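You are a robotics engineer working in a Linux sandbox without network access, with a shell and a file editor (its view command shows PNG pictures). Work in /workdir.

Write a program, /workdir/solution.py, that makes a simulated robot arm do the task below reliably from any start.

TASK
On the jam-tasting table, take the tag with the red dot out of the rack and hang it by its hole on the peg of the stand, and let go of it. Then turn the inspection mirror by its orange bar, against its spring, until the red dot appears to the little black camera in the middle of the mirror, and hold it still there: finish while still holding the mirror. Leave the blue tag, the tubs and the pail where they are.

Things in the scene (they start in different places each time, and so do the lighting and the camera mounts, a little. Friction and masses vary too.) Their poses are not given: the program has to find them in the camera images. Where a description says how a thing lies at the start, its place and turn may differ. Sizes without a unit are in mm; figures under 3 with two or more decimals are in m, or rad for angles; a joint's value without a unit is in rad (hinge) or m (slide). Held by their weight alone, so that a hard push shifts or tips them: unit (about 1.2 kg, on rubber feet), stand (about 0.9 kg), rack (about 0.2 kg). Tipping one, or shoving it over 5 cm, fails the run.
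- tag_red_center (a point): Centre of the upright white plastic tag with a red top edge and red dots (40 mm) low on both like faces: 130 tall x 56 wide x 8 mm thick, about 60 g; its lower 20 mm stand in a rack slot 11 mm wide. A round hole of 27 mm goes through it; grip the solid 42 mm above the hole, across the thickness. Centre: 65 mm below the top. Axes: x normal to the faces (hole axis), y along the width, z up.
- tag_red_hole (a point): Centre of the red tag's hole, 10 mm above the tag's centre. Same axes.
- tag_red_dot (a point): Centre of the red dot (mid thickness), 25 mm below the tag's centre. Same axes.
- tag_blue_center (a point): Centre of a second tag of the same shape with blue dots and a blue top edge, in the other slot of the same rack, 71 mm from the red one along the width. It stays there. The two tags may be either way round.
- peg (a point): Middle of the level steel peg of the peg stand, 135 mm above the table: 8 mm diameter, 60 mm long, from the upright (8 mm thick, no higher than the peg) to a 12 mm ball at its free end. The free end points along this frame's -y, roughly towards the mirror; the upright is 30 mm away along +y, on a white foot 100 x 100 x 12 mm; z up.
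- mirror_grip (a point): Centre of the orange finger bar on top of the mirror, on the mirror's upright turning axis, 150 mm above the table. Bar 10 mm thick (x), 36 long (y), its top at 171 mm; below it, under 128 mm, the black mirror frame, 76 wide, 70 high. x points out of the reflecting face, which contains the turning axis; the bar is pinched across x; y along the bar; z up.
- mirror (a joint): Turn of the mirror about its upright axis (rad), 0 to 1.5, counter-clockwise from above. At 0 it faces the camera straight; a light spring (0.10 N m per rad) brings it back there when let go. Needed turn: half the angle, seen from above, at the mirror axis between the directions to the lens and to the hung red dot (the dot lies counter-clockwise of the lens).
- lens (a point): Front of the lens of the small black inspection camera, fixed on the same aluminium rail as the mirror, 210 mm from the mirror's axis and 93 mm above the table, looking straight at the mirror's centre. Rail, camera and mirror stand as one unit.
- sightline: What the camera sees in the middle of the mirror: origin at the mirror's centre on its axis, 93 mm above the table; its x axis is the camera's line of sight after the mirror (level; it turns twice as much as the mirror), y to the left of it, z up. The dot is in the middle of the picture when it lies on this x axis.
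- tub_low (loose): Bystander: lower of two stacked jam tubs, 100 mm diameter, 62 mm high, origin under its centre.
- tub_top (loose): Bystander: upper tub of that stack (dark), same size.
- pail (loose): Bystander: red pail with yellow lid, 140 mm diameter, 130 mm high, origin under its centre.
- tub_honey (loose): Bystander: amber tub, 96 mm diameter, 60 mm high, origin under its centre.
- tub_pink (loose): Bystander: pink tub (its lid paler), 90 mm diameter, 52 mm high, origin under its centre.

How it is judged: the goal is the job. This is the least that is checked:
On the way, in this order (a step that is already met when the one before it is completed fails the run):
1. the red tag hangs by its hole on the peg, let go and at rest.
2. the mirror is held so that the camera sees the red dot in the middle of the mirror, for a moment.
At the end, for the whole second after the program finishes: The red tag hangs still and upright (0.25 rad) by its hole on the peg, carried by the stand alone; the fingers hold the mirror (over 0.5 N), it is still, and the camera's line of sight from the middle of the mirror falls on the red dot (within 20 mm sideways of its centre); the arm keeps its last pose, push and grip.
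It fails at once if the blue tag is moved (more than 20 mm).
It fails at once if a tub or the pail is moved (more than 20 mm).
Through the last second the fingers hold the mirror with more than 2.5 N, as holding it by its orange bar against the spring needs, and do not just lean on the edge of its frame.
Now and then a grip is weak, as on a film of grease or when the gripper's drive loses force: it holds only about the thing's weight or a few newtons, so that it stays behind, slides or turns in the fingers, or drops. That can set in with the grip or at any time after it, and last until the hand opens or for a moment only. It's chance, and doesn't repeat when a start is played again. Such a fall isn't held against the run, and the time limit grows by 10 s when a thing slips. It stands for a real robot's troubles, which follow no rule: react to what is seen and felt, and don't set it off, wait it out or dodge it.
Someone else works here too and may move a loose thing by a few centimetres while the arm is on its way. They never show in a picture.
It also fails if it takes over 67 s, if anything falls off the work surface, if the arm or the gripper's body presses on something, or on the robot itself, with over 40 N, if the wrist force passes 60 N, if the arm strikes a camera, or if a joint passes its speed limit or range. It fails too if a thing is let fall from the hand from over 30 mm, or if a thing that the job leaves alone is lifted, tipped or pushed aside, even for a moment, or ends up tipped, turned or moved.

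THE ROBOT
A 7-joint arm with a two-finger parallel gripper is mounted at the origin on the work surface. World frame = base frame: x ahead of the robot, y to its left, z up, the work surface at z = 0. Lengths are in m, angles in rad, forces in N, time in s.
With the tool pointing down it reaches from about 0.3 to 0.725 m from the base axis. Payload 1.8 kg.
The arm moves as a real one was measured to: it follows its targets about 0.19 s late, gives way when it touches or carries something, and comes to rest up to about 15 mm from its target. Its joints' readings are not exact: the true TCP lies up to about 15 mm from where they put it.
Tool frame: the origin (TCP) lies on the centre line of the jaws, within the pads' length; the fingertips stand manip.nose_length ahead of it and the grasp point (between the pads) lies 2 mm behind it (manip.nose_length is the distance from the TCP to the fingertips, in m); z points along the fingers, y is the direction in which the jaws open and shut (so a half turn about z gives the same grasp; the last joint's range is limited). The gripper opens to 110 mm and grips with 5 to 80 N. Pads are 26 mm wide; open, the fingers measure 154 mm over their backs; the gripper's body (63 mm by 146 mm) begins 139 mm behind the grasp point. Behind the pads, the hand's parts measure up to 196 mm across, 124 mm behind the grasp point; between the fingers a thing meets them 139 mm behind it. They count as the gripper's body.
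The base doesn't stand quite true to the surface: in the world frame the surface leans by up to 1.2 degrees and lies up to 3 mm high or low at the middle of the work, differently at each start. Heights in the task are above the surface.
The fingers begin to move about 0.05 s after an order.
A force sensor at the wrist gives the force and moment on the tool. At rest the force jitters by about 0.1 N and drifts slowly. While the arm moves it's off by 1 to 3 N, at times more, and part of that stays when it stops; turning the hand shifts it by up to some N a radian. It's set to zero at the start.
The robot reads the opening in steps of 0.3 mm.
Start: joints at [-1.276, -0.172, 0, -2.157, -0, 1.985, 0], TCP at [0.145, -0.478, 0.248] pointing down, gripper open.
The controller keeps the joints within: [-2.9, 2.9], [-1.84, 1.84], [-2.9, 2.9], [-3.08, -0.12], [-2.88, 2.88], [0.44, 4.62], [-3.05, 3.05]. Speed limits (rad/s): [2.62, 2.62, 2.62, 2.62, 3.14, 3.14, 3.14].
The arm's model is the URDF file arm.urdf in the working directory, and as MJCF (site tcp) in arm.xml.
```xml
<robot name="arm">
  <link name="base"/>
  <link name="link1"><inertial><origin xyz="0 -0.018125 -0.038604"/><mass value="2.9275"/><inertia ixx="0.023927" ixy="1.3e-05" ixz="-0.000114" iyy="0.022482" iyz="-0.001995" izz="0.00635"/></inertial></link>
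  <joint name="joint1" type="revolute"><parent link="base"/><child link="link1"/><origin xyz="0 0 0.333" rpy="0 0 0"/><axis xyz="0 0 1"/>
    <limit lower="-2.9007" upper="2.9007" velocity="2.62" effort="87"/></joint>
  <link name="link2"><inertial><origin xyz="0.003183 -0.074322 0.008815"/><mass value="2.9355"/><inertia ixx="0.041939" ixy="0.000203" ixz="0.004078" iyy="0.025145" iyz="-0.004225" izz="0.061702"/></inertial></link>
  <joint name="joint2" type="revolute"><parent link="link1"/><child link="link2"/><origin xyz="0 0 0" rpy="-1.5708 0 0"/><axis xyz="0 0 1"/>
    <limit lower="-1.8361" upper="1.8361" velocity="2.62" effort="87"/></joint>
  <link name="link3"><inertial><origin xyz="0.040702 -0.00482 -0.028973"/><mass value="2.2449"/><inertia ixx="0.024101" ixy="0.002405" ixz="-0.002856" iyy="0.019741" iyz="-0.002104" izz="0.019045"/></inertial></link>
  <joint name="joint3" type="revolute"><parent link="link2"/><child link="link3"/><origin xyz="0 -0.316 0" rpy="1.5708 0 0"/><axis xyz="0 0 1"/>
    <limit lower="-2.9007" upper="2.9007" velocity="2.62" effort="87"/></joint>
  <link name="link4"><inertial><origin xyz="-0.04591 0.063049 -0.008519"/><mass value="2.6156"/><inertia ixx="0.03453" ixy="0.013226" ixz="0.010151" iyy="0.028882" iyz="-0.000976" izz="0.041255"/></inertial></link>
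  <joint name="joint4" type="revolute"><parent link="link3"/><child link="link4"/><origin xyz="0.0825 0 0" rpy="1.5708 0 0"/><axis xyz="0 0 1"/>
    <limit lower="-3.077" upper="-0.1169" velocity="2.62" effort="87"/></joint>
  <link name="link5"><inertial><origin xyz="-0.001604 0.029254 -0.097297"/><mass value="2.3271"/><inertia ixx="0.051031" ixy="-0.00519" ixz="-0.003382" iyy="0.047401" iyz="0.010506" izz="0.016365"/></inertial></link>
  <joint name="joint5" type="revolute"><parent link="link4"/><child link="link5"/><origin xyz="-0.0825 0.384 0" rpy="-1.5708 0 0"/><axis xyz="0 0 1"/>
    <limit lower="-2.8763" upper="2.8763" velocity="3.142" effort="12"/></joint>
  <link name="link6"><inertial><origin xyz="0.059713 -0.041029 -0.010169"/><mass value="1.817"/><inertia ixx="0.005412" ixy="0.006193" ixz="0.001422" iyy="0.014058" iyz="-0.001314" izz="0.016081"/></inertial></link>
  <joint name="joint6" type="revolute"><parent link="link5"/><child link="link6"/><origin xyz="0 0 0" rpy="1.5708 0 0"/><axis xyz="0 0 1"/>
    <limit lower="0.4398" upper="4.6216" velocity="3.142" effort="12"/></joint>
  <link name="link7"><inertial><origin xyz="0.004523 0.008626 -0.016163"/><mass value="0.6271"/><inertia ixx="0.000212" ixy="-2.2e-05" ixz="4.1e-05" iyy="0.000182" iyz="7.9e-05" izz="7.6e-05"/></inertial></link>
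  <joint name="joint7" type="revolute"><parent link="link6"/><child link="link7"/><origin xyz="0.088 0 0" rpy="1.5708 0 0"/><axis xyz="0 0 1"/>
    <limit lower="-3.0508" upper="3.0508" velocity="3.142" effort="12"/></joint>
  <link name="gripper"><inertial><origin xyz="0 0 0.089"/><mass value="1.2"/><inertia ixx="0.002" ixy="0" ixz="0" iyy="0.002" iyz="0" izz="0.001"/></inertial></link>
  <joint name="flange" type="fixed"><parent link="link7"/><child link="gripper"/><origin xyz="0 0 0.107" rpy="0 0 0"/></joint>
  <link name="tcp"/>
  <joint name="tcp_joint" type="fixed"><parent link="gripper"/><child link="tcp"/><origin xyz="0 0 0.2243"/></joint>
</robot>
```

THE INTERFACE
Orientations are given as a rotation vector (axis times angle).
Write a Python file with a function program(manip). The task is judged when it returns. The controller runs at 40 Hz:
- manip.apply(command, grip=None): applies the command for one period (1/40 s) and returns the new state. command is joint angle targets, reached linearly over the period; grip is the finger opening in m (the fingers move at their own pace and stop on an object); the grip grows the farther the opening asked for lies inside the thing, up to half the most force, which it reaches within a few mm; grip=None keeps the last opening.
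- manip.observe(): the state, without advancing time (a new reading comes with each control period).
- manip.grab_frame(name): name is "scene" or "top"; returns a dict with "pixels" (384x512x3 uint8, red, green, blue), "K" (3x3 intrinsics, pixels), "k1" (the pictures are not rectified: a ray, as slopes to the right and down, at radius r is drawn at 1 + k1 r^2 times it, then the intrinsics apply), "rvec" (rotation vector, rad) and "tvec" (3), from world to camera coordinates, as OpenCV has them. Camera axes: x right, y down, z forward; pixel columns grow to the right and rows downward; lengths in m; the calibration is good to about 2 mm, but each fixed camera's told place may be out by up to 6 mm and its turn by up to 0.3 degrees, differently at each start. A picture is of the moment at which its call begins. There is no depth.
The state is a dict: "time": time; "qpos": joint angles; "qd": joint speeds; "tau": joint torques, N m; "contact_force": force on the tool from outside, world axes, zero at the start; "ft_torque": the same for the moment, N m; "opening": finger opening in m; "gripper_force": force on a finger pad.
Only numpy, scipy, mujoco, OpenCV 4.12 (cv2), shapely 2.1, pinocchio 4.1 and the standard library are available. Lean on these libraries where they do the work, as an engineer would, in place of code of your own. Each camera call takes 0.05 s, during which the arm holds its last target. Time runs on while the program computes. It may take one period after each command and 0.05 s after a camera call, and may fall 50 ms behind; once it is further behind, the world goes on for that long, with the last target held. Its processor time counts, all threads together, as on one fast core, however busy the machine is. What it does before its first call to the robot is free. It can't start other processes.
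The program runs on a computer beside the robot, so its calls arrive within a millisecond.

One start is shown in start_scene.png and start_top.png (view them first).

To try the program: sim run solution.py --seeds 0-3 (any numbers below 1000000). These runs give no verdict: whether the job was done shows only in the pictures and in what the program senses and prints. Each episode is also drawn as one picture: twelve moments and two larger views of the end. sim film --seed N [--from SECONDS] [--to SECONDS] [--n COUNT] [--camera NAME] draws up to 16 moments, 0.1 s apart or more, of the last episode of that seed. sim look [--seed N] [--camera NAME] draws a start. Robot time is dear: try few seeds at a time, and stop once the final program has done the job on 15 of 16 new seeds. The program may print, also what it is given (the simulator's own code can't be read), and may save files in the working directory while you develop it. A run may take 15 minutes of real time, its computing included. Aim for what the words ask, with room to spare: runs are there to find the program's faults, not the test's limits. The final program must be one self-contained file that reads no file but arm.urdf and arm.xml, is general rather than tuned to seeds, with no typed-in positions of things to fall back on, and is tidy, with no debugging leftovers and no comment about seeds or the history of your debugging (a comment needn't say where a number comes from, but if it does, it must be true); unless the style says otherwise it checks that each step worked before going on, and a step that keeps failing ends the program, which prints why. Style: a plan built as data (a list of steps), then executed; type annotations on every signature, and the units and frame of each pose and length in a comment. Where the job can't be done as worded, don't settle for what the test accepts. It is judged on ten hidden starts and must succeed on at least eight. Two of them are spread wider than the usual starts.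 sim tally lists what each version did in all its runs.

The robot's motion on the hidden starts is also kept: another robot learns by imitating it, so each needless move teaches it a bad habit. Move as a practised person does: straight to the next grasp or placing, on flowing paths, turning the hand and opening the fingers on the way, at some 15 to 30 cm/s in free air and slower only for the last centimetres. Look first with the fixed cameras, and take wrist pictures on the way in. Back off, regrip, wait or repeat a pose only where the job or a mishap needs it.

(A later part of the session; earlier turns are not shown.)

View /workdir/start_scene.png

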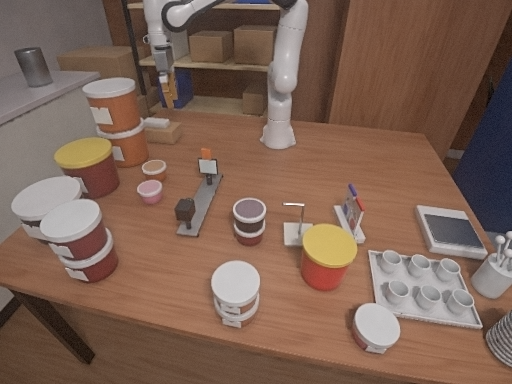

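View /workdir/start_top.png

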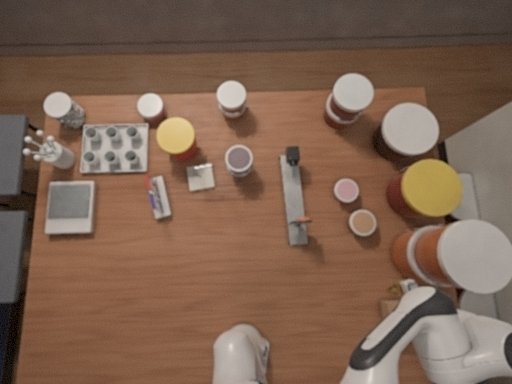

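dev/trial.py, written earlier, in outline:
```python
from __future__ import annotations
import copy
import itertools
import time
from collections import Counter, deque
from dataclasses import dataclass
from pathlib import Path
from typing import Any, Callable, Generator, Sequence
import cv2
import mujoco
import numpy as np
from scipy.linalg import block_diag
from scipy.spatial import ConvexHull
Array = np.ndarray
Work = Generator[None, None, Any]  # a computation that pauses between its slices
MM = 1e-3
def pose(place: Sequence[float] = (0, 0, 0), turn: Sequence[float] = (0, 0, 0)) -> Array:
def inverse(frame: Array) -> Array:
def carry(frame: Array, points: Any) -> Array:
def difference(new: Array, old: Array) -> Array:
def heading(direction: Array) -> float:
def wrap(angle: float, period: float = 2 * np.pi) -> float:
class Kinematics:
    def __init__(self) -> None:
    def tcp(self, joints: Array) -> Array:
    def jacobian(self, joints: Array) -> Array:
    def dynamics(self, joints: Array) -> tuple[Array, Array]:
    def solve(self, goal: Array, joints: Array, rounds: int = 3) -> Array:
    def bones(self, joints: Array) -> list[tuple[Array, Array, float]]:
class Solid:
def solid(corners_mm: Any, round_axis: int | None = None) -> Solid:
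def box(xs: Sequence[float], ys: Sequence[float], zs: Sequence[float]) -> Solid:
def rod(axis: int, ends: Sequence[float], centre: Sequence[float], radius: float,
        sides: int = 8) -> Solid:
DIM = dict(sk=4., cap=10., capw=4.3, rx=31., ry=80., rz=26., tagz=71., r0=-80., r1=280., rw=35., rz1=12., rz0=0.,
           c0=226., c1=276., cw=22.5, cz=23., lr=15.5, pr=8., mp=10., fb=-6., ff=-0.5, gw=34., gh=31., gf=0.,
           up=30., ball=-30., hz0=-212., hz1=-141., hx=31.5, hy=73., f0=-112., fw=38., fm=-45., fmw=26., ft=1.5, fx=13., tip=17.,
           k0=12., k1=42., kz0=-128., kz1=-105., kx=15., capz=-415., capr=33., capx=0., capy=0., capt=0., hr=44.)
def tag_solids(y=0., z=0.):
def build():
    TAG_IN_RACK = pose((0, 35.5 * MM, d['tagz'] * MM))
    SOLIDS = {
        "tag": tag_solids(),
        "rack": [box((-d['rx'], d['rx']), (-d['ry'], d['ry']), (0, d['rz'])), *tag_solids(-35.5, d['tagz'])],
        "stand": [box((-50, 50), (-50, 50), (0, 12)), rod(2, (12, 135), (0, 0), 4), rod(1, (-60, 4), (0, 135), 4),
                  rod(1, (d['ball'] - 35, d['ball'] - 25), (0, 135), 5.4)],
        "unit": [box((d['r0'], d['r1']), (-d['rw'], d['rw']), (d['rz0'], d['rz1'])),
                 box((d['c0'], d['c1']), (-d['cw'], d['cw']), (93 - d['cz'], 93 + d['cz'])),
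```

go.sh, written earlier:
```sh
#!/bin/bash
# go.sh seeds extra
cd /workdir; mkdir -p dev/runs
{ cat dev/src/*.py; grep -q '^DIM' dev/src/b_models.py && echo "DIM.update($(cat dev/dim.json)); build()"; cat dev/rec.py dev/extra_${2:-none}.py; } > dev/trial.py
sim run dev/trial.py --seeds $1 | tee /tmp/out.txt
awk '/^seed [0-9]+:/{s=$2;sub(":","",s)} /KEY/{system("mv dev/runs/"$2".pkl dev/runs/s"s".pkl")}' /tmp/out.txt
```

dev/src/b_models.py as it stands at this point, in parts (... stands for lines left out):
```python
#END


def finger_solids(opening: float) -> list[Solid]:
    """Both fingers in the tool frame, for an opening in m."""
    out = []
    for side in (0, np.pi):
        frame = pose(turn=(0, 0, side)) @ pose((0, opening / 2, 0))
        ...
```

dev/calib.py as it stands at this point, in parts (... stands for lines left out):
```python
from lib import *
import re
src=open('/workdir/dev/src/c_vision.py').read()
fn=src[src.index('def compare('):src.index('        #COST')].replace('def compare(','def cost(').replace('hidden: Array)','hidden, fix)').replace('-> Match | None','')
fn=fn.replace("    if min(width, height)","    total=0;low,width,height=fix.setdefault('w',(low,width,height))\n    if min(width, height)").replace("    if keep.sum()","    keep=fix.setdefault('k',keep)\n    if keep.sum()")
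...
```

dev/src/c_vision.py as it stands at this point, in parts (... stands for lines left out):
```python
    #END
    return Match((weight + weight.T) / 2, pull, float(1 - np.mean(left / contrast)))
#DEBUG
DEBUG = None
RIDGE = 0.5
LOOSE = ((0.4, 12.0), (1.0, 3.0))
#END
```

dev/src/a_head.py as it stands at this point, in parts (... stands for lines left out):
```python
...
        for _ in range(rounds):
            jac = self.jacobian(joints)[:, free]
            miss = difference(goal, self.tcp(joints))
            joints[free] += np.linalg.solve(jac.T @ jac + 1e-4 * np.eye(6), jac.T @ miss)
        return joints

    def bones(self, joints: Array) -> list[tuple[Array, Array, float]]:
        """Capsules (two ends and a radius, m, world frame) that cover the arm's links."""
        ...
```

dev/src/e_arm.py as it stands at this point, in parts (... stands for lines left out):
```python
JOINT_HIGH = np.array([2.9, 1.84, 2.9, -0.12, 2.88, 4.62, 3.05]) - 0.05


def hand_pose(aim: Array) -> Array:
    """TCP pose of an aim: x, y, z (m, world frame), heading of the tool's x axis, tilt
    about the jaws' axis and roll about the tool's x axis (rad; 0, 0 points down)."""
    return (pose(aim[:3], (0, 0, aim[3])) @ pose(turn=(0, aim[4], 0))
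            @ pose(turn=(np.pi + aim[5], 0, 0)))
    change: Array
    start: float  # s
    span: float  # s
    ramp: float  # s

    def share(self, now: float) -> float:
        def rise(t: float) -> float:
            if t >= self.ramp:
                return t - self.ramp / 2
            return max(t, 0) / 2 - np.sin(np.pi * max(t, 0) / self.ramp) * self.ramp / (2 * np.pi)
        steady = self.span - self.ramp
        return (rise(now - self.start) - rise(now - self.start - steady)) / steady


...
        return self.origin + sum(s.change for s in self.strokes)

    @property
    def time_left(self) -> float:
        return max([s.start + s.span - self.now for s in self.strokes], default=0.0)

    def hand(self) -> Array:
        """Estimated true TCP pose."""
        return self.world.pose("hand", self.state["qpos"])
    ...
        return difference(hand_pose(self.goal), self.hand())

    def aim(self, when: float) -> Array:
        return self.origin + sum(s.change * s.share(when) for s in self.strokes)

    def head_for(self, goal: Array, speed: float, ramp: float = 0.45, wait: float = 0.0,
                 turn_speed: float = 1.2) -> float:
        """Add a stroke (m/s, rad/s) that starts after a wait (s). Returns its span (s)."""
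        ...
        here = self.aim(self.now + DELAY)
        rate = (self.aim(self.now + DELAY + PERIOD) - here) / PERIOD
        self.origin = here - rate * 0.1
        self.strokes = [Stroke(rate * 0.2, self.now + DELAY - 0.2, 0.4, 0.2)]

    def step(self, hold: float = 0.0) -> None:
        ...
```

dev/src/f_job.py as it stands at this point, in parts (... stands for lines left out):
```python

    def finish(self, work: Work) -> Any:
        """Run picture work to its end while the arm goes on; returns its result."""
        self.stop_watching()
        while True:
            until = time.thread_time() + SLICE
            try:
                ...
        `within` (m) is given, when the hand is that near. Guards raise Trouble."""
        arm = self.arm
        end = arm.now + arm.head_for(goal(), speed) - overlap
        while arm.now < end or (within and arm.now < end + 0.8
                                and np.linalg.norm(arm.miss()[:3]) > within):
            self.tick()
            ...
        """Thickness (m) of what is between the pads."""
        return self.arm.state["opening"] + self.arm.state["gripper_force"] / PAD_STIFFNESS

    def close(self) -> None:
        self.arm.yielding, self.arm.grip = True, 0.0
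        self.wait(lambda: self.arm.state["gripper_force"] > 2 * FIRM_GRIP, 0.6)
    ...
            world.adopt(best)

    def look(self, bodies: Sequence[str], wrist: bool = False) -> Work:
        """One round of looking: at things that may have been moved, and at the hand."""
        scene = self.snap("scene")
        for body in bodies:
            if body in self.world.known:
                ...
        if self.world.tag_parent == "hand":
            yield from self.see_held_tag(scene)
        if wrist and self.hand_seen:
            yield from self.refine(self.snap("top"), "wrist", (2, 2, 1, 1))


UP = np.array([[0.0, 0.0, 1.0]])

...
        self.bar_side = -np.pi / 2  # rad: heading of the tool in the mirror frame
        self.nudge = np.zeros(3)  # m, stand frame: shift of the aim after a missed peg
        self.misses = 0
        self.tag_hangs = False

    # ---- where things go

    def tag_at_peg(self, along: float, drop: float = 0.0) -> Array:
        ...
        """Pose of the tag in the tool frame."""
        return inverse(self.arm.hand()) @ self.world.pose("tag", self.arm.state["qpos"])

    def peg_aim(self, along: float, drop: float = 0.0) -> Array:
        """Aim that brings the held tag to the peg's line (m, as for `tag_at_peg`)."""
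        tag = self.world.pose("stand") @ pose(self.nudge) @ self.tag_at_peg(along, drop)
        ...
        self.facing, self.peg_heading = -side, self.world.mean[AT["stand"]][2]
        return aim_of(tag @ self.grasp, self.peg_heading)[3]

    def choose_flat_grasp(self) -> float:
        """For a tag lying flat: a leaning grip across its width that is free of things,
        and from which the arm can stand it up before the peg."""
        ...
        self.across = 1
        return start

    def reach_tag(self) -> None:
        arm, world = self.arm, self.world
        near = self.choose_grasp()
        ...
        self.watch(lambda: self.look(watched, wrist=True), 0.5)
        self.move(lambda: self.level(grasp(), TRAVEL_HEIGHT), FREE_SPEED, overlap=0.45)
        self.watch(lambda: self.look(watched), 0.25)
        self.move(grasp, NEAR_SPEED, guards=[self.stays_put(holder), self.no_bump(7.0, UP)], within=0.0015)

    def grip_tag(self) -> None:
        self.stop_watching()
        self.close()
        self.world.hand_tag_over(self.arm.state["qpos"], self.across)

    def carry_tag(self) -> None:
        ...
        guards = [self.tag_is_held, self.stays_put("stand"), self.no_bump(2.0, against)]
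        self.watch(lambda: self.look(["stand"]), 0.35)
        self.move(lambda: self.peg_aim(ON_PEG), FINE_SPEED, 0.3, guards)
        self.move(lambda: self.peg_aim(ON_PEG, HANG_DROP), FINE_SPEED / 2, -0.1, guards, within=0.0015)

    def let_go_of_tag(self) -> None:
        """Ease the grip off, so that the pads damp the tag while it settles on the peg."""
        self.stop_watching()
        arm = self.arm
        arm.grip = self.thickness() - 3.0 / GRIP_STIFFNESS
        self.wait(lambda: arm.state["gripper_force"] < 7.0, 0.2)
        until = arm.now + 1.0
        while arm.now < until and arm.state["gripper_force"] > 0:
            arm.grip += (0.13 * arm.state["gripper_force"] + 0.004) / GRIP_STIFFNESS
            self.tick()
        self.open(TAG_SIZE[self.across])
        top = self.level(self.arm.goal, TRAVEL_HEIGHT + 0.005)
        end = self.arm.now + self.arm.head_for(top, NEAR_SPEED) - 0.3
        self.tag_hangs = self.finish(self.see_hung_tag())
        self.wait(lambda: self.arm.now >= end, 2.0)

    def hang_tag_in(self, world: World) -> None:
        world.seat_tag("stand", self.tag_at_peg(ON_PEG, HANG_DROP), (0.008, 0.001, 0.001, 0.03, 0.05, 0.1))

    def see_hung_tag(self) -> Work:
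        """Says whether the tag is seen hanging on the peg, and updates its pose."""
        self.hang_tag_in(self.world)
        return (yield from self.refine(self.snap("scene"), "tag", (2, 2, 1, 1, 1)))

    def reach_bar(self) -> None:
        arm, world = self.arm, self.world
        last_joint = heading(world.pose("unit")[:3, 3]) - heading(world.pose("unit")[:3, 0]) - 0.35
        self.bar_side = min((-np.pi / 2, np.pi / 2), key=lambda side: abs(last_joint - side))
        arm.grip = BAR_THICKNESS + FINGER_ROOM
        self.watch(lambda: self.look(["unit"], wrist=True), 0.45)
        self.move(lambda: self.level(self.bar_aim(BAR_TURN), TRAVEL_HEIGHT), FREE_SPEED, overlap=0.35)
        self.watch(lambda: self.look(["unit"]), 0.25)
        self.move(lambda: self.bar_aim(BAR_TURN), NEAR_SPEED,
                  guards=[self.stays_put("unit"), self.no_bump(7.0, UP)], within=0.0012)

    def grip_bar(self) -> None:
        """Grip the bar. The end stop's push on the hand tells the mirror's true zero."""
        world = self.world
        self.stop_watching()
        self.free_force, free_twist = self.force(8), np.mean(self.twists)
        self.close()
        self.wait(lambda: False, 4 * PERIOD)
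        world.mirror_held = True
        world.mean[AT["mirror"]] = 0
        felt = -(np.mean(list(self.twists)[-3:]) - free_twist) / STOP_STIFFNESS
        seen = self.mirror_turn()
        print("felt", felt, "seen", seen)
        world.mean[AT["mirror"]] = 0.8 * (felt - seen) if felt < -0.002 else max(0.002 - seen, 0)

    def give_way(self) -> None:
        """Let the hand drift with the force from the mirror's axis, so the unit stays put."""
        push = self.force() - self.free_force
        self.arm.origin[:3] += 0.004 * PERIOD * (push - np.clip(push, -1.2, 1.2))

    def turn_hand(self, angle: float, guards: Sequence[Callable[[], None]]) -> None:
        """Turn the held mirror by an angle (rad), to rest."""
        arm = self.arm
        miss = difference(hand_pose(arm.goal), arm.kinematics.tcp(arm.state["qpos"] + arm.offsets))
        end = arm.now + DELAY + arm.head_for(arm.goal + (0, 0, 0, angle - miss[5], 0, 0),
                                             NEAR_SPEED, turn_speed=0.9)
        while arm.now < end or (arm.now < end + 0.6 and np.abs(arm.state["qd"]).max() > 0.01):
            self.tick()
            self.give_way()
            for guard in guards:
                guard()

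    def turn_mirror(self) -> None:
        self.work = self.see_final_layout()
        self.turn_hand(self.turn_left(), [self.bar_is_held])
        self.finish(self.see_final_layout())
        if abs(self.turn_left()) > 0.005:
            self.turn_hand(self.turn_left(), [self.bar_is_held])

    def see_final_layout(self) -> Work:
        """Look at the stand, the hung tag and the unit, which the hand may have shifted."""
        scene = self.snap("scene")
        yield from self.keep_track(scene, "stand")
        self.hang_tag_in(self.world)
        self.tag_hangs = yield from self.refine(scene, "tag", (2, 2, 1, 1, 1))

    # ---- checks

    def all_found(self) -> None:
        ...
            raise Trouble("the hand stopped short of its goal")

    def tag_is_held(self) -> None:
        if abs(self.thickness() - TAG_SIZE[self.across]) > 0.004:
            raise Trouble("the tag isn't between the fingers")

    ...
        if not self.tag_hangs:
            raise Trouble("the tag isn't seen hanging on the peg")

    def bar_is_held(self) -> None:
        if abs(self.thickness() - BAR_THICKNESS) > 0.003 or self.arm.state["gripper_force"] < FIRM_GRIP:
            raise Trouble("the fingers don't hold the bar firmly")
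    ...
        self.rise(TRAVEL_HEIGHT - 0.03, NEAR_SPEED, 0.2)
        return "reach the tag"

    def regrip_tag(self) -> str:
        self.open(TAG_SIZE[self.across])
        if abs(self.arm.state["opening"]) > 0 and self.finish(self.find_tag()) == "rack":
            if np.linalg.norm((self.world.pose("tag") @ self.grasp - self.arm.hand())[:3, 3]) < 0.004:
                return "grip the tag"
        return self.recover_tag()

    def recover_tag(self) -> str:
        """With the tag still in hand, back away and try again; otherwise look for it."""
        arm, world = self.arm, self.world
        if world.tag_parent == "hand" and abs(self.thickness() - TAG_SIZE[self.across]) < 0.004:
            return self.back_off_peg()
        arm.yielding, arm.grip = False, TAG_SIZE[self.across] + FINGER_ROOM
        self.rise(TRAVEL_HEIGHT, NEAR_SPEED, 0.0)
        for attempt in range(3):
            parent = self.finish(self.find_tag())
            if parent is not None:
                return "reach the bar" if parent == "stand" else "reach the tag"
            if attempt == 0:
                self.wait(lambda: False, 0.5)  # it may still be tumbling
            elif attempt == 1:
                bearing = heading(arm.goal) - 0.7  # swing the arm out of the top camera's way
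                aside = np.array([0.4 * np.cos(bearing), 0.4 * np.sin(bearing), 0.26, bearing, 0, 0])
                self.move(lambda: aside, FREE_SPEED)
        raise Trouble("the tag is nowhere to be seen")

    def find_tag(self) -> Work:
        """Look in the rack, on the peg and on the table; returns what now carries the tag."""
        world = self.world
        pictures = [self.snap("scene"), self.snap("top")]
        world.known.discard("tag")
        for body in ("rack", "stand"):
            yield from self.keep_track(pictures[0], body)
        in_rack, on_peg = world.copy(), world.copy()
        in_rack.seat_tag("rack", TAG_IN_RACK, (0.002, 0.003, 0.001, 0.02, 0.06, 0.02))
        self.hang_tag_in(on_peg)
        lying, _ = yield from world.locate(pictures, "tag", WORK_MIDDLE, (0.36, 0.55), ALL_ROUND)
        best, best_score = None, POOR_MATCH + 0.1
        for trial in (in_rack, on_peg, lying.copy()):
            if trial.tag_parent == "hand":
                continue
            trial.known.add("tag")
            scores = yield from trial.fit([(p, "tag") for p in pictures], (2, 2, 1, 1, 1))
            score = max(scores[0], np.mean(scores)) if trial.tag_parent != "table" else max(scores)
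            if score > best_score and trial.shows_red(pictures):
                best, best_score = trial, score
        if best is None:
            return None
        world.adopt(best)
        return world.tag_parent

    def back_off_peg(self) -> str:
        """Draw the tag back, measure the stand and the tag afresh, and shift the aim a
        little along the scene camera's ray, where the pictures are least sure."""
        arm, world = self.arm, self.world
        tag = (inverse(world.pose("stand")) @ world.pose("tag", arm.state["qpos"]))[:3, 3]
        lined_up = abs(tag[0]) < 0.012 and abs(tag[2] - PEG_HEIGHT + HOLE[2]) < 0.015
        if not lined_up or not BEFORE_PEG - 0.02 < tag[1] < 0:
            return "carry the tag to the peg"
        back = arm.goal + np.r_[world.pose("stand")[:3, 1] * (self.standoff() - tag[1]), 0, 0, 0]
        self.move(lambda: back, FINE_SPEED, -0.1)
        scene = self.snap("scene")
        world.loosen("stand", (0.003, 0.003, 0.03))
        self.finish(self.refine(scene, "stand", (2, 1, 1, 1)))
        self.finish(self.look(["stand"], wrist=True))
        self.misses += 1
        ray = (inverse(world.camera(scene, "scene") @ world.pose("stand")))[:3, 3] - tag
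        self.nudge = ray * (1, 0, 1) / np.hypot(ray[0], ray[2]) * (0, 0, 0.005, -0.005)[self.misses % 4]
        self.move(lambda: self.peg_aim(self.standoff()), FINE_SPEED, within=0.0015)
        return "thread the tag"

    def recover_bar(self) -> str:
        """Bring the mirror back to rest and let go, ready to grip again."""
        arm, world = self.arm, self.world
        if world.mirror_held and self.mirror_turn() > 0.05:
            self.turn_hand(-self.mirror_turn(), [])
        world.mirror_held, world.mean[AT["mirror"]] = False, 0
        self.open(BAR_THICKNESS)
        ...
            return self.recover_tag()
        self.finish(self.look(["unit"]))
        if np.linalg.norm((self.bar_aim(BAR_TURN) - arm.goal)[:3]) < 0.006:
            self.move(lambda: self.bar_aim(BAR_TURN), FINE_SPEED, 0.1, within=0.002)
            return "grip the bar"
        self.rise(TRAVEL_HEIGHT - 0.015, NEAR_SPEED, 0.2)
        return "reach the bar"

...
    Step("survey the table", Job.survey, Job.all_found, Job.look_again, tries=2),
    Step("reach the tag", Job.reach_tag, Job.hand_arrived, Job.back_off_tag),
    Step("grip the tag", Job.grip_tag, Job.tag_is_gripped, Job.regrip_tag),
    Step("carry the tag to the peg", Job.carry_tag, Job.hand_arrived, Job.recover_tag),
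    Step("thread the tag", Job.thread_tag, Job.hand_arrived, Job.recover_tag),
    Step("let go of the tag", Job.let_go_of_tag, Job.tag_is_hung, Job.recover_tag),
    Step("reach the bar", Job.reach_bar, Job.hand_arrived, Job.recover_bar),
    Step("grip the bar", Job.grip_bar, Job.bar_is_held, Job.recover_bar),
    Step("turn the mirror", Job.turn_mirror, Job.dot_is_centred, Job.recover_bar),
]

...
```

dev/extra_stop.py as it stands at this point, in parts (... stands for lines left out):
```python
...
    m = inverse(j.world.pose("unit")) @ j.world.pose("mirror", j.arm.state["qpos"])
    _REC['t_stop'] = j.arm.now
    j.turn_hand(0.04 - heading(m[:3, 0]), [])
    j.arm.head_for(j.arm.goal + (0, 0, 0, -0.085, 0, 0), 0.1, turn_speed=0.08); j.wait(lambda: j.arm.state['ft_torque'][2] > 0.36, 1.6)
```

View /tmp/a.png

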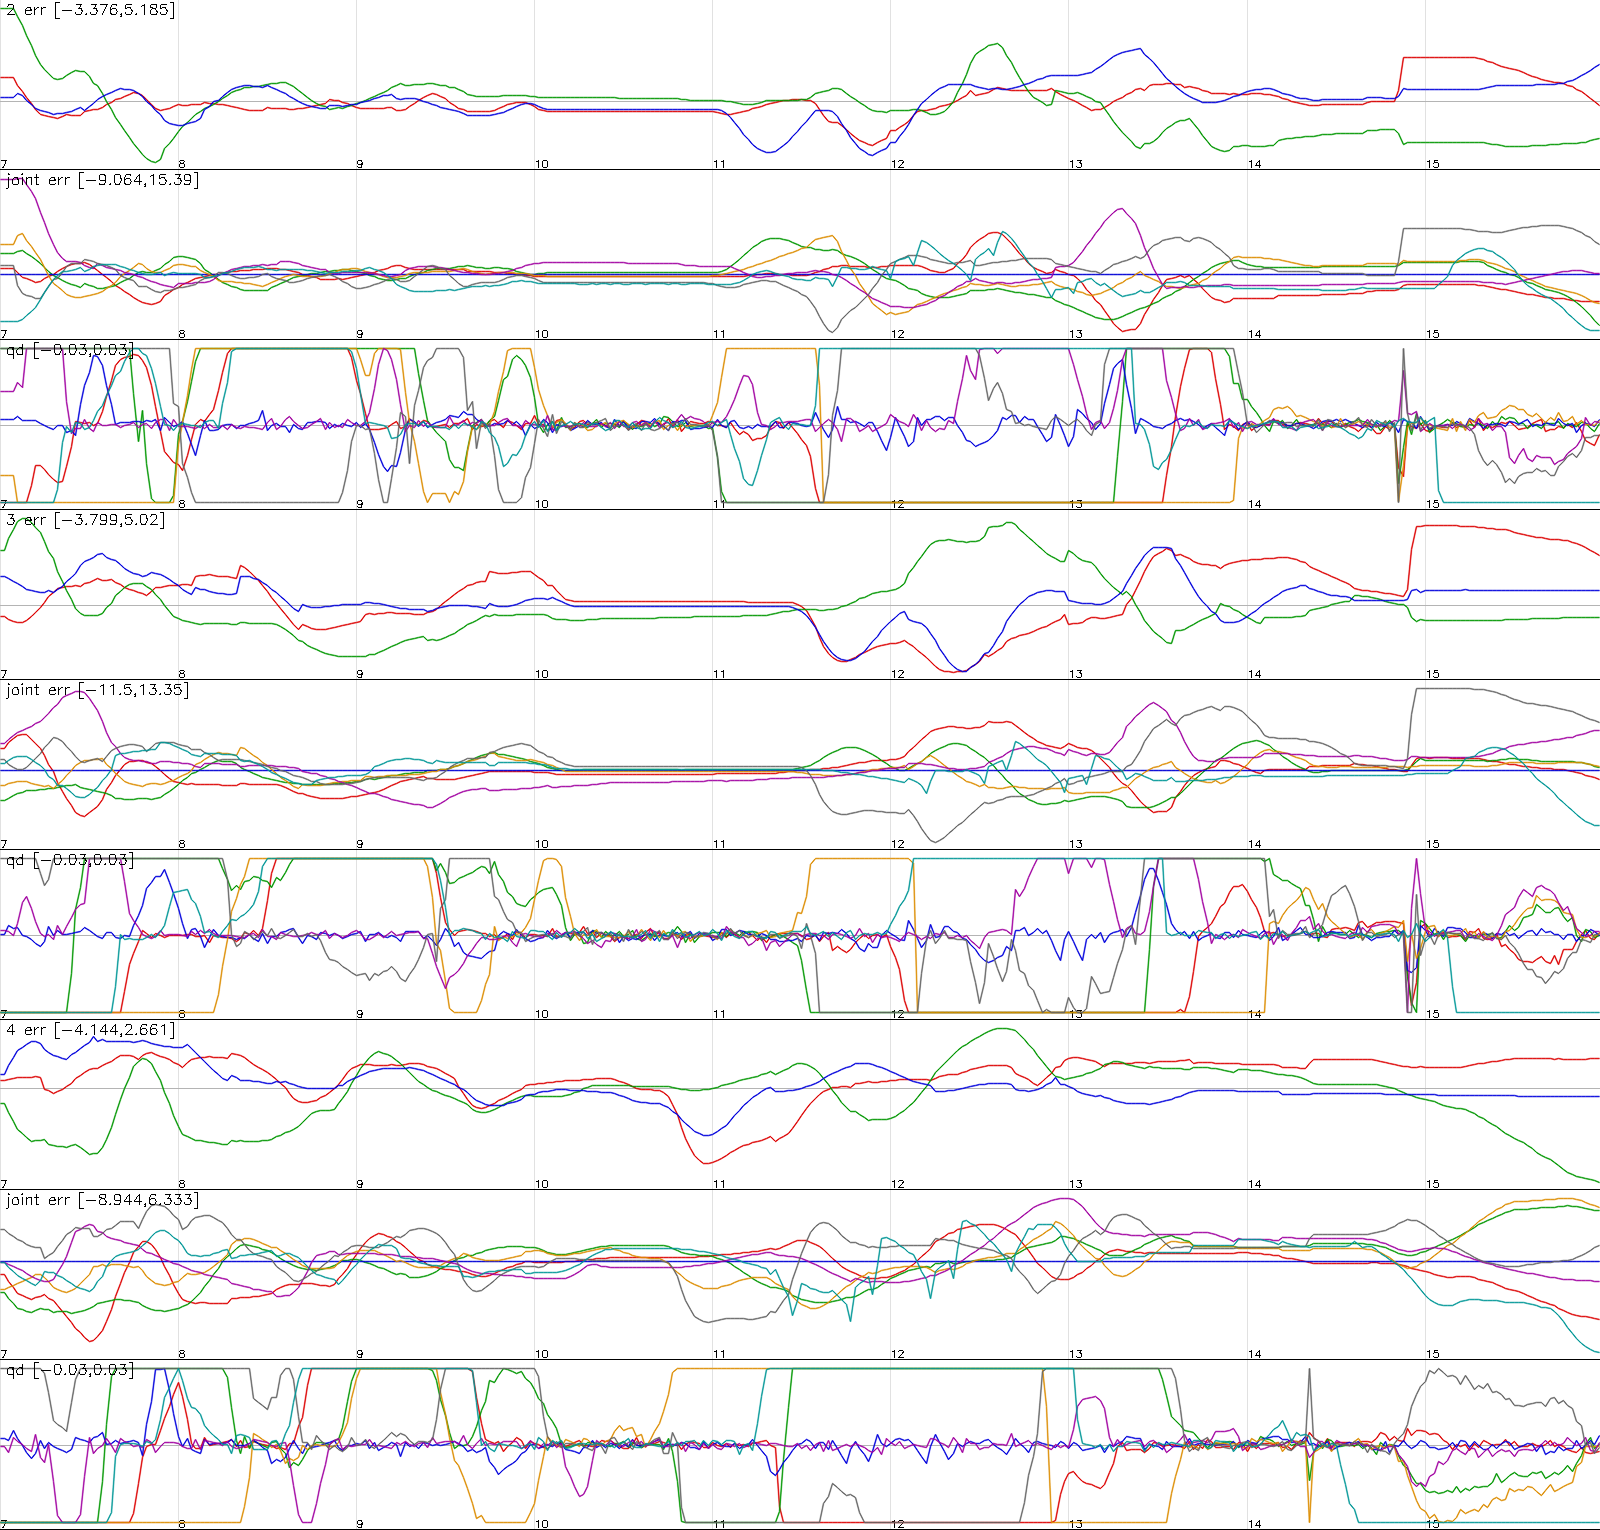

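```bash
cd /workdir; python - <<'E'
def sub(f,*pairs):
    s=open(f).read()
    for a,b in pairs:
        if isinstance(a,tuple):
            i=s.index(a[0]);j=s.index(a[1],i);s=s[:i]+b+s[j:]
        else:
            assert a in s,a
            s=s.replace(a,b)
    open(f,'w').write(s)
sub('dev/src/b_models.py',(('#MODELS','\n\ndef finger_solids'),'''
def tag_solids(y: float = 0.0, z: float = 0.0) -> list[Solid]:
    """Plate, coloured top edge, dot and hole of a tag centred at y, z (mm)."""
    across = (y - 28, y + 28)
    return [box((-4, 4), across, (z - 65, z + 55)), box((-4.3, 4.3), across, (z + 55, z + 65.3)),
            rod(0, (-4.3, 4.3), (y, z - 25), 20, 12), rod(0, (-4.1, 4.1), (y, z + 10), 13.5)]


def base_solids(xs: Sequence[float], ys: Sequence[float], height: float) -> list[Solid]:
    """A plate (mm) on the table and the rim of shadow around it."""
    return [box(xs, ys, (0, height)), box(np.add(xs, (-8, 8)), np.add(ys, (-8, 8)), (0, 0.1))]


# Sizes in mm; those that the task doesn't give were measured in the pictures.
# Things have their origin on the table and z up. Rack: y towards the red tag. Stand:
# origin under the upright, peg along -y. Unit: origin under the mirror's axis, x towards
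# the lens. The tag has its origin at its centre, and the hand uses the tool frame.
SOLIDS = {
    "tag": tag_solids(),
    "rack": [*base_solids((-30.5, 30.5), (-80.5, 80.5), 26), *tag_solids(-35.5, 71)],
    "stand": [*base_solids((-50, 50), (-50, 50), 12), rod(2, (12, 135), (0, 0), 4),
              rod(1, (-60, 4), (0, 135), 4), rod(1, (-65, -55), (0, 135), 5.4)],
    "unit": [*base_solids((-80, 280), (-35, 35), 12), rod(2, (12, 52), (0, 0), 11),
             box((227, 277), (-22.5, 22.5), (70, 116)), rod(0, (210, 227), (0, 93), 15),
             rod(2, (12, 80), (252, 0), 8)],
    "mirror": [box((-6, -1), (-38, 38), (58, 128)), box((-2, 0.1), (-34, 34), (62, 124)),
               box((-5, 5), (-18, 18), (128, 171))],
    "pail": [rod(2, (0, 120), (0, 0), 64, 16), rod(2, (120, 130), (0, 0), 70, 16)],
    "tubs": [rod(2, (0, 114), (0, 0), 47, 16), rod(2, (114, 124), (0, 0), 50, 16),
             rod(2, (114, 124.5), (0, 0), 40, 16)],
    "hand": [box((-24, 24), (-72.5, 72.5), (-212, -142.5))],
    "wrist": [rod(2, (0, 1), (0, 0), 34.4, 16)],  # the dark cap over joint 7
}
FINGER = [solid([(x, y, z) for x in (-12.7, 12.7) for y, z in  # tool frame, pad at y = 0
                 ((0, -104), (40, -104), (30.7, -45), (2.7, 17), (0, 17))]),
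          box((-14, 14), (12, 42), (-127, -103))]
TAG_IN_RACK = pose((0, 0.0355, 0.071))  # rack frame
WRIST_CAP = pose((0.001, 0, -0.404), (0, -0.215, 0))  # tool frame with joint 7 at zero
'''))
sub('dev/src/c_vision.py',(('#DEBUG\nDEBUG = None','\n\n# ------'),''),('        #COST\n',''),('RIDGE','0.5'),(', LOOSE):',', BAND_FIT):'),
 ('SLOPE =','''# For each band: how firmly a tile keeps its faces' overall colours; least misfit variance.
BAND_FIT = ((0.4, 12.0), (1.0, 3.0))
SLOPE ='''))
sub('dev/src/a_head.py',('''jac.T @ miss)
''','''jac.T @ miss)
            joints[3] = min(joints[3], -0.55)  # keep the elbow from straightening
'''))
sub('dev/src/e_arm.py',
('''    ramp: float  # s

''','''    ramp: float  # s
    bow: Array  # sideways swing of the aim at half way

    def done(self, now: float) -> Array:
        """The part of the change made by a time (s)."""
        share = self.share(now)
        return self.change * share + self.bow * 4 * share * (1 - share)

'''),
('sum(s.change * s.share(when) for','sum(s.done(when) for'),
(('    def head_for(','    def halt('),'''    def head_for(self, goal: Array, speed: float, turn_speed: float = 1.2) -> float:
        """Add a stroke (m/s, rad/s), bowed if it passes near the base. Returns its span (s)."""
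        change, bow = goal - self.goal, np.zeros(6)
        steady = max(np.linalg.norm(change[:3]) / speed, np.abs(change[3:]).max() / turn_speed)
        ramp = float(np.clip(np.sqrt(steady * 0.45), 0.2, 0.45))
        span = max(steady, ramp) + ramp
        middle = (goal - change / 2)[:2]
        if np.hypot(*change[:2]) > 0.3:
            bow[:2] = middle * max(NEAREST_PASS / np.hypot(*middle) - 1, 0)
        self.strokes.append(Stroke(change, self.now + DELAY, span, ramp, bow))
        return span

    def joint_travel(self, way: list[Array]) -> float:
        """Joint motion (rad) needed to follow a row of aims; infinite if the arm can't."""
        joints, total = self.planned, 0.0
        for start, end in itertools.pairwise(way):
            span = max(np.linalg.norm((end - start)[:3]) / 0.27, np.abs(end - start)[3:].max() / 1.2, 0.4)
            for aim in np.linspace(start, end, 9)[1:]:
                last, joints = joints, self.kinematics.solve(hand_pose(aim), joints, 4)
                miss = difference(hand_pose(aim), self.kinematics.tcp(joints))
                if (np.abs(miss).max() > 0.002 or np.abs(joints - last).max() > 1.9 * span / 8
                        or (joints < JOINT_LOW + 0.05).any() or (joints > JOINT_HIGH - 0.05).any()):
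                    return np.inf
                total += np.abs(joints - last).sum()
        return total

'''),
('0.4, 0.2)]','0.4, 0.2, np.zeros(6))]'),
(('    @property\n    def time_left','    def hand(self'),''),
('\n\ndef hand_pose','NEAREST_PASS = 0.34  # m from the base axis, in the middle of a long stroke\n\n\ndef hand_pose'),(') - 0.05\n\nNEAREST',') - 0.05\nNEAREST') if False else ('',''),
)
sub('dev/src/f_job.py',
('arm.now < end + 0.8','arm.now < end + 0.4'),
(('    def close(self)','    def open('),'''    def close(self, thickness: float) -> None:
        """Grip a thing of a thickness (m), slowly over the last millimetres."""
        arm = self.arm
        for arm.grip in thickness + np.linspace(0.011, -0.002, 10):
            self.tick()
        arm.yielding, arm.grip = True, 0.0
        self.wait(lambda: arm.state["gripper_force"] > 2 * FIRM_GRIP, 0.3)

'''),
('''        self.tag_hangs = False

''','''        self.peg_heading = 0.0  # rad: roughly the hand's heading at the peg
        self.tag_hangs = False
        self.tilts: deque[Array] = deque(maxlen=3)  # rad: the hung tag's latest tilts
        self.free_force = np.zeros(3)  # N, world axes: the reading before the bar is touched

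'''),
(('    def choose_flat_grasp','    def reach_tag'),'''    def room_for(self, hand: Array) -> float:
        """Least distance (m) to any thing as the open hand rises from a pose."""
        world = self.world
        pieces = world.solids("hand", TAG_SIZE[1] + FINGER_ROOM) + [box((-55, 55), (-55, 55), (-400, -212))]
        skin = carry(hand, np.vstack([np.linspace(a, b, 7) for piece in pieces
                                      for a, b in itertools.combinations(piece.corners, 2)]))
        swept = np.vstack([np.c_[skin + (0, 0, lift), np.ones(len(skin))] for lift in (0, 0.05, 0.1)])
        return min((piece.planes @ inverse(world.pose(body)) @ swept.T).max(0).min()
                   for body in world.known - {"hand", "wrist", "tag"}
                   for piece in SOLIDS[body] if piece.corners[:, 2].max() > 0.001)

    def choose_flat_grasp(self) -> float:
        """For a tag lying flat: a leaning grip across its width that is clear of things,
        and from which the arm can stand the tag up before the peg."""
        tag, stand = self.world.pose("tag"), self.world.pose("stand")
        for lean, along in itertools.product((0.75, 0.55, 0.35), (0.025, 0.045, 0.0)):
            lowest_corner = pose((0.0005 - TAG_SIZE[0] / 2, 0, along), (0, -np.pi / 2 - lean, 0))
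            leaning = lowest_corner @ pose(-PAD_CORNER)
            if self.room_for(tag @ leaning) < 0.003:
                continue
            options = []
            for flip, self.facing in itertools.product((0, np.pi), (-np.pi / 2, np.pi / 2)):
                grasp = leaning @ pose(turn=(0, 0, flip))
                pick = aim_of(tag @ grasp, self.arm.goal[3])
                hang = aim_of(stand @ self.tag_at_peg(BEFORE_PEG) @ grasp, pick[3])
                way = [self.arm.goal, self.level(pick, TRAVEL_HEIGHT), pick,
                       self.level(pick, 0.27), self.level(hang, 0.27), hang]
                options.append((self.arm.joint_travel(way), self.facing, pick[3], hang[3], grasp))
            travel, self.facing, start, self.peg_heading, self.grasp = min(options, key=lambda o: o[0])
            if np.isfinite(travel):
                self.across = 1
                return start
        raise Trouble("the fallen tag lies where the hand can't take it")

'''),
('HOLE = ','PAD_CORNER = np.array([0.013, 0.0, 0.017])  # m, tool frame: a corner of the fingertips\nHOLE = '),
('within=0.0015)\n\n    def grip_tag','within=0.002)\n\n    def grip_tag'),
('        self.close()\n        self.world.hand','        self.close(TAG_SIZE[self.across])\n        self.world.hand'),
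('''        self.move(lambda: self.peg_aim(ON_PEG, HANG_DROP), FINE_SPEED / 2, -0.1, guards, within=0.0015)''','''        self.stop_watching()
        self.move(lambda: self.peg_aim(ON_PEG, HANG_DROP), FINE_SPEED / 2, -0.05, guards, within=0.002)'''),
(('    def let_go_of_tag','    def give_way'),'''    def let_go_of_tag(self) -> None:
        """Ease the grip off, so that the pads damp the tag while it settles on the peg."""
        arm = self.arm
        arm.grip = self.thickness() - 4.5 / GRIP_STIFFNESS
        self.wait(lambda: arm.state["gripper_force"] < 8.0, 0.15)
        until = arm.now + 0.65
        while arm.now < until and self.thickness() < TAG_SIZE[self.across] + 0.001:
            arm.grip += (0.13 * arm.state["gripper_force"] + 0.006) / GRIP_STIFFNESS
            self.tick()
        self.open(TAG_SIZE[self.across])
        self.hang_tag_in(self.world)
        end = arm.now + arm.head_for(self.level(arm.goal, TRAVEL_HEIGHT + 0.005), NEAR_SPEED) - 0.35
        self.wait(lambda: arm.now >= end - 0.15, 2.0)
        self.finish(self.see_hung_tag(self.snap("scene")))
        self.wait(lambda: arm.now >= end, 2.0)

    def hang_tag_in(self, world: World) -> None:
        world.seat_tag("stand", self.tag_at_peg(ON_PEG, HANG_DROP),
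                       (0.008, 0.001, 0.001, 0.05, 0.05, 0.1))

    def see_hung_tag(self, scene: Picture) -> Work:
        """See whether the tag hangs upright on the peg, and note its tilt."""
        yield from self.keep_track(scene, "stand")
        trial = self.world.copy()
        self.hang_tag_in(trial)
        score, = yield from trial.fit([(scene, "tag")], (2, 2, 1, 1, 1))
        shift, tilt = trial.mean[AT["tag"]][:3], trial.mean[AT["tag"]][3:5]
        self.tag_hangs = bool(score > POOR_MATCH and np.abs(shift[1:]).max() < 0.006
                              and np.hypot(*tilt) < 0.2)
        if self.tag_hangs:
            self.world.seat_tag("stand", trial.tag_seat @ pose(shift, trial.mean[AT["tag"]][3:]), PRIOR["tag"])
            self.tilts.append(tilt)

    def reach_bar(self) -> None:
        arm, unit = self.arm, self.world.pose("unit")
        last_joint = heading(unit[:3, 3]) - heading(unit[:3, 0]) - 0.35
        self.bar_side = min((-np.pi / 2, np.pi / 2), key=lambda side: abs(last_joint - side))

        def look_at_tag_too() -> Work:
            yield from self.see_hung_tag((yield from self.look(["unit"])))

        arm.grip = BAR_THICKNESS + FINGER_ROOM
        self.watch(lambda: self.look(["unit"], wrist=True), 0.45)
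        self.move(lambda: self.level(self.bar_aim(BAR_TURN), TRAVEL_HEIGHT), FREE_SPEED, overlap=0.35)
        self.watch(look_at_tag_too, 0.22)
        self.move(lambda: self.bar_aim(BAR_TURN), NEAR_SPEED,
                  guards=[self.stays_put("unit"), self.no_bump(7.0, UP)], within=0.002)

    def grip_bar(self) -> None:
        """Grip the bar. The end stop's push on the hand tells the mirror's true zero."""
        world = self.world
        self.routine = None
        self.free_force, free_twist = self.force(4), np.mean(self.twists)
        self.close(BAR_THICKNESS)
        self.wait(lambda: False, 3 * PERIOD)
        self.stop_watching()
        world.mirror_held, world.mean[AT["mirror"]] = True, 0
        felt = (free_twist - np.mean(list(self.twists)[-3:])) / STOP_STIFFNESS
        seen = self.mirror_turn()
        if self.arm.state["gripper_force"] > FIRM_GRIP:
            world.mean[AT["mirror"]] = 0.8 * (felt - seen) if felt < -0.002 else max(-seen, 0)

    def let_tag_settle(self) -> None:
        """Wait, only if the tag was still seen swinging."""
        self.watch(lambda: self.see_hung_tag(self.snap("scene")), 0.22)
        self.wait(lambda: self.swing() < STILL_SWING, 12.0)
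        self.stop_watching()

    def swing(self) -> float:
        """Range (rad) of the hung tag's tilt over the last three pictures."""
        return np.ptp(self.tilts, axis=0).max() if len(self.tilts) == 3 else np.inf

'''),
('-1.2, 1.2))','-1.5, 1.5))'),
(('    def turn_mirror','    # ---- checks'),'''    def turn_mirror(self) -> None:
        self.turn_hand(self.turn_left(), [self.bar_is_held])
        scene = self.snap("scene")
        self.finish(self.keep_track(scene, "unit"))
        self.finish(self.see_hung_tag(scene))
        if abs(self.turn_left()) > 0.006:
            self.turn_hand(self.turn_left(), [self.bar_is_held])

'''),
('''    def bar_is_held(''','''    def tag_is_still(self) -> None:
        self.tag_is_hung()
        if self.swing() > 2 * STILL_SWING:
            raise Trouble("the tag keeps swinging")

    def bar_is_held('''),
('''"wrist", (2, 2, 1, 1))
''','''"wrist", (2, 2, 1, 1))
        return scene
'''),
('''have been moved, and at the hand."""''','''have been moved, and at the hand.
        Returns the scene picture."""'''),
(('    def regrip_tag','    def recover_bar'),'''    def regrip_tag(self) -> str:
        """Open the hand; close it again at once if the tag is still between the fingers."""
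        self.open(TAG_SIZE[self.across])
        if self.finish(self.find_tag()) in ("rack", "table"):
            miss = difference(self.world.pose("tag") @ self.grasp, self.arm.hand())
            if np.linalg.norm(miss[:3]) < 0.006:
                return "grip the tag"
        return self.recover_tag()

    def carry_again(self) -> str:
        return "carry the tag to the peg" if self.holding_tag() else self.recover_tag()

    def back_off_peg(self) -> str:
        """Draw the tag back and measure again. After two misses, also shift the aim along
        the scene camera's ray, where the pictures are least sure."""
        arm, world = self.arm, self.world
        if not self.holding_tag():
            return self.recover_tag()
        stand = world.pose("stand")
        tag = (inverse(stand) @ world.pose("tag", arm.state["qpos"]))[:3, 3]
        back = arm.goal + np.r_[stand[:3, 1] * min(self.standoff() - tag[1], 0), 0, 0, 0]
        self.move(lambda: back, FINE_SPEED)
        scene = self.finish(self.look(["stand"], wrist=True))
        world.loosen("stand", (0.003, 0.003, 0.03))
        self.finish(self.refine(scene, "stand", (2, 1, 1, 1)))
        self.misses += 1
        ray = inverse(world.camera(scene, "scene") @ stand)[:3, 3] - tag
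        self.nudge = ray * (1, 0, 1) / np.hypot(ray[0], ray[2]) * (0, 0, 0.006, -0.006)[self.misses % 4]
        if abs(stand[:3, 1] @ (self.peg_aim(self.standoff()) - arm.goal)[:3]) > 0.008:
            return "carry the tag to the peg"
        self.move(lambda: self.peg_aim(self.standoff()), FINE_SPEED, within=0.002)
        return "thread the tag"

    def recover_tag(self) -> str:
        """Lift the empty hand clear and look for the tag."""
        arm = self.arm
        arm.yielding, arm.grip = False, TAG_SIZE[self.across] + FINGER_ROOM
        self.rise(TRAVEL_HEIGHT - 0.02, NEAR_SPEED, 0.0)
        self.wait(lambda: False, 0.6)  # a dropped tag has to come to rest
        parent = self.finish(self.find_tag())
        if parent is None:
            self.rise(TRAVEL_HEIGHT + 0.02, NEAR_SPEED, 0.3)
            bearing = heading(arm.goal) - 0.8  # out of the top camera's way
            aside = np.array([0.4 * np.cos(bearing), 0.4 * np.sin(bearing), 0.26, bearing, 0, 0])
            self.move(lambda: aside, FREE_SPEED)
            parent = self.finish(self.find_tag())
        if parent is None:
            raise Trouble("the tag is nowhere to be seen")
        self.tag_hangs = parent == "stand"
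        return "reach the bar" if self.tag_hangs else "reach the tag"

    def find_tag(self) -> Work:
        """Look in the rack, on the peg and on the table; returns what now carries the tag."""
        world = self.world
        pictures = [self.snap("scene"), self.snap("top")]
        world.known.discard("tag")
        world.seat_tag("table", np.eye(4), PRIOR["tag"])
        for body in ("rack", "stand"):
            yield from self.keep_track(pictures[0], body)
        trials = [world.copy(), world.copy()]
        trials[0].seat_tag("rack", TAG_IN_RACK, (0.002, 0.003, 0.001, 0.02, 0.06, 0.02))
        self.hang_tag_in(trials[1])
        lying, score = yield from world.locate(pictures, "tag", WORK_MIDDLE, (0.36, 0.55), ALL_ROUND)
        best, best_score = None, POOR_MATCH + 0.1
        for trial in trials + [lying] * (score > 0):
            trial.known.add("tag")
            scores = yield from trial.fit([(p, "tag") for p in pictures], (2, 2, 1, 1, 1))
            score = max(scores) if trial is lying else scores[0]
            if score > best_score and trial.shows_red(pictures):
                best, best_score = trial, score
        if best is None:
            return None
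        world.adopt(best)
        return world.tag_parent

'''),
('''        if abs(self.thickness() - TAG_SIZE[self.across]) > 0.004:''','''        if not self.holding_tag():'''),
('''    def peg_aim(''','''    def holding_tag(self) -> bool:
        return abs(self.thickness() - TAG_SIZE[self.across]) < 0.004

    def peg_aim('''),
('Job.carry_tag, Job.hand_arrived, Job.recover_tag','Job.carry_tag, Job.hand_arrived, Job.carry_again'),
('Job.thread_tag, Job.hand_arrived, Job.recover_tag','Job.thread_tag, Job.hand_arrived, Job.back_off_peg'),
('''    Step("turn the''','''    Step("let the tag settle", Job.let_tag_settle, Job.tag_is_still, Job.recover_bar, tries=2),
    Step("turn the'''),
)
E
rm dev/dim.json; echo 'DEBUG=None' > dev/src/z_dev.py
cat > dev/build.py <<'E'
import glob,re
s=''.join(open(f).read() for f in sorted(glob.glob('/workdir/dev/src/[a-y]*.py')))
s=re.sub(r' *#DEBUG\n.*?#END\n','',s,flags=re.S)
open('/workdir/solution.py','w').write(re.sub(r'\n{4,}','\n\n\n',s))
E
sed -i "s/lambda: j.arm.state\['ft_torque'\]/lambda: j.arm.state['ft_torque']/" dev/extra_stop.py
cat > dev/extra_drop.py <<'E'
def _extra(j): pass
# development only: weaken the first grip on the tag some time after it closes
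_apply = _Spy.apply
_st = dict(t=None)
def _a(s, c, g=None):
    st = s.m.observe()
    if _st['t'] is None and st['gripper_force'] > 30: _st['t'] = st['time']
    if _st['t'] is not None and AFTER <= st['time'] - _st['t'] < AFTER + LAST and g < 0.02: g = WEAK if st['opening'] > .006 or st['gripper_force'] > 1 else g
    return _apply(s, c, g)
_Spy.apply = _a
E
(cat dev/extra_drop.py; echo "AFTER,LAST,WEAK=1.55,0.3,0.0085") > dev/extra_d1.py
dev/go.sh 5-7 d1
```

```text
seed 5: ran (9.64 s, 0.14 s of it while the program computed)
  peaks (forces smoothed over 0.04 s; joint_speed as a share of its limit): {'wrist_N': 3.41, 'joint_speed': 0.31}
  printed:
    7.1 s, carry the tag to the peg: the tag isn't between the fingers
    8.2 s, reach the tag: the fallen tag lies where the hand can't take it
    8.2 s, reach the tag: the fallen tag lies where the hand can't take it
    8.2 s, reach the tag: the fallen tag lies where the hand can't take it
    8.2 s, reach the tag: the fallen tag lies where the hand can't take it
    Giving up: 'reach the tag' failed 4 times
    KEY 1622279
seed 6: ran (10.47 s, 0.24 s of it while the program computed)
  peaks (forces smoothed over 0.04 s; joint_speed as a share of its limit): {'wrist_N': 3.71, 'joint_speed': 0.32}
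  printed:
    7.5 s, carry the tag to the peg: the tag isn't between the fingers
    8.9 s, reach the tag: the fallen tag lies where the hand can't take it
    8.9 s, reach the tag: the fallen tag lies where the hand can't take it
    8.9 s, reach the tag: the fallen tag lies where the hand can't take it
    8.9 s, reach the tag: the fallen tag lies where the hand can't take it
    Giving up: 'reach the tag' failed 4 times
    KEY 1270865
seed 7: ran (10.31 s, 0.53 s of it while the program computed)
  peaks (forces smoothed over 0.04 s; joint_speed as a share of its limit): {'wrist_N': 3.42, 'joint_speed': 0.33}
  printed:
    7.2 s, carry the tag to the peg: the tag isn't between the fingers
    8.5 s, reach the tag: the fallen tag lies where the hand can't take it
    8.5 s, reach the tag: the fallen tag lies where the hand can't take it
    8.5 s, reach the tag: the fallen tag lies where the hand can't take it
    8.5 s, reach the tag: the fallen tag lies where the hand can't take it
    Giving up: 'reach the tag' failed 4 times
    KEY 1536185
seed 5 drawn, picture: /workdir/pics/film_27_5.png
seed 6 drawn, picture: /workdir/pics/film_27_6.png
seed 7 drawn, picture: /workdir/pics/film_27_7.png
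3 run
```

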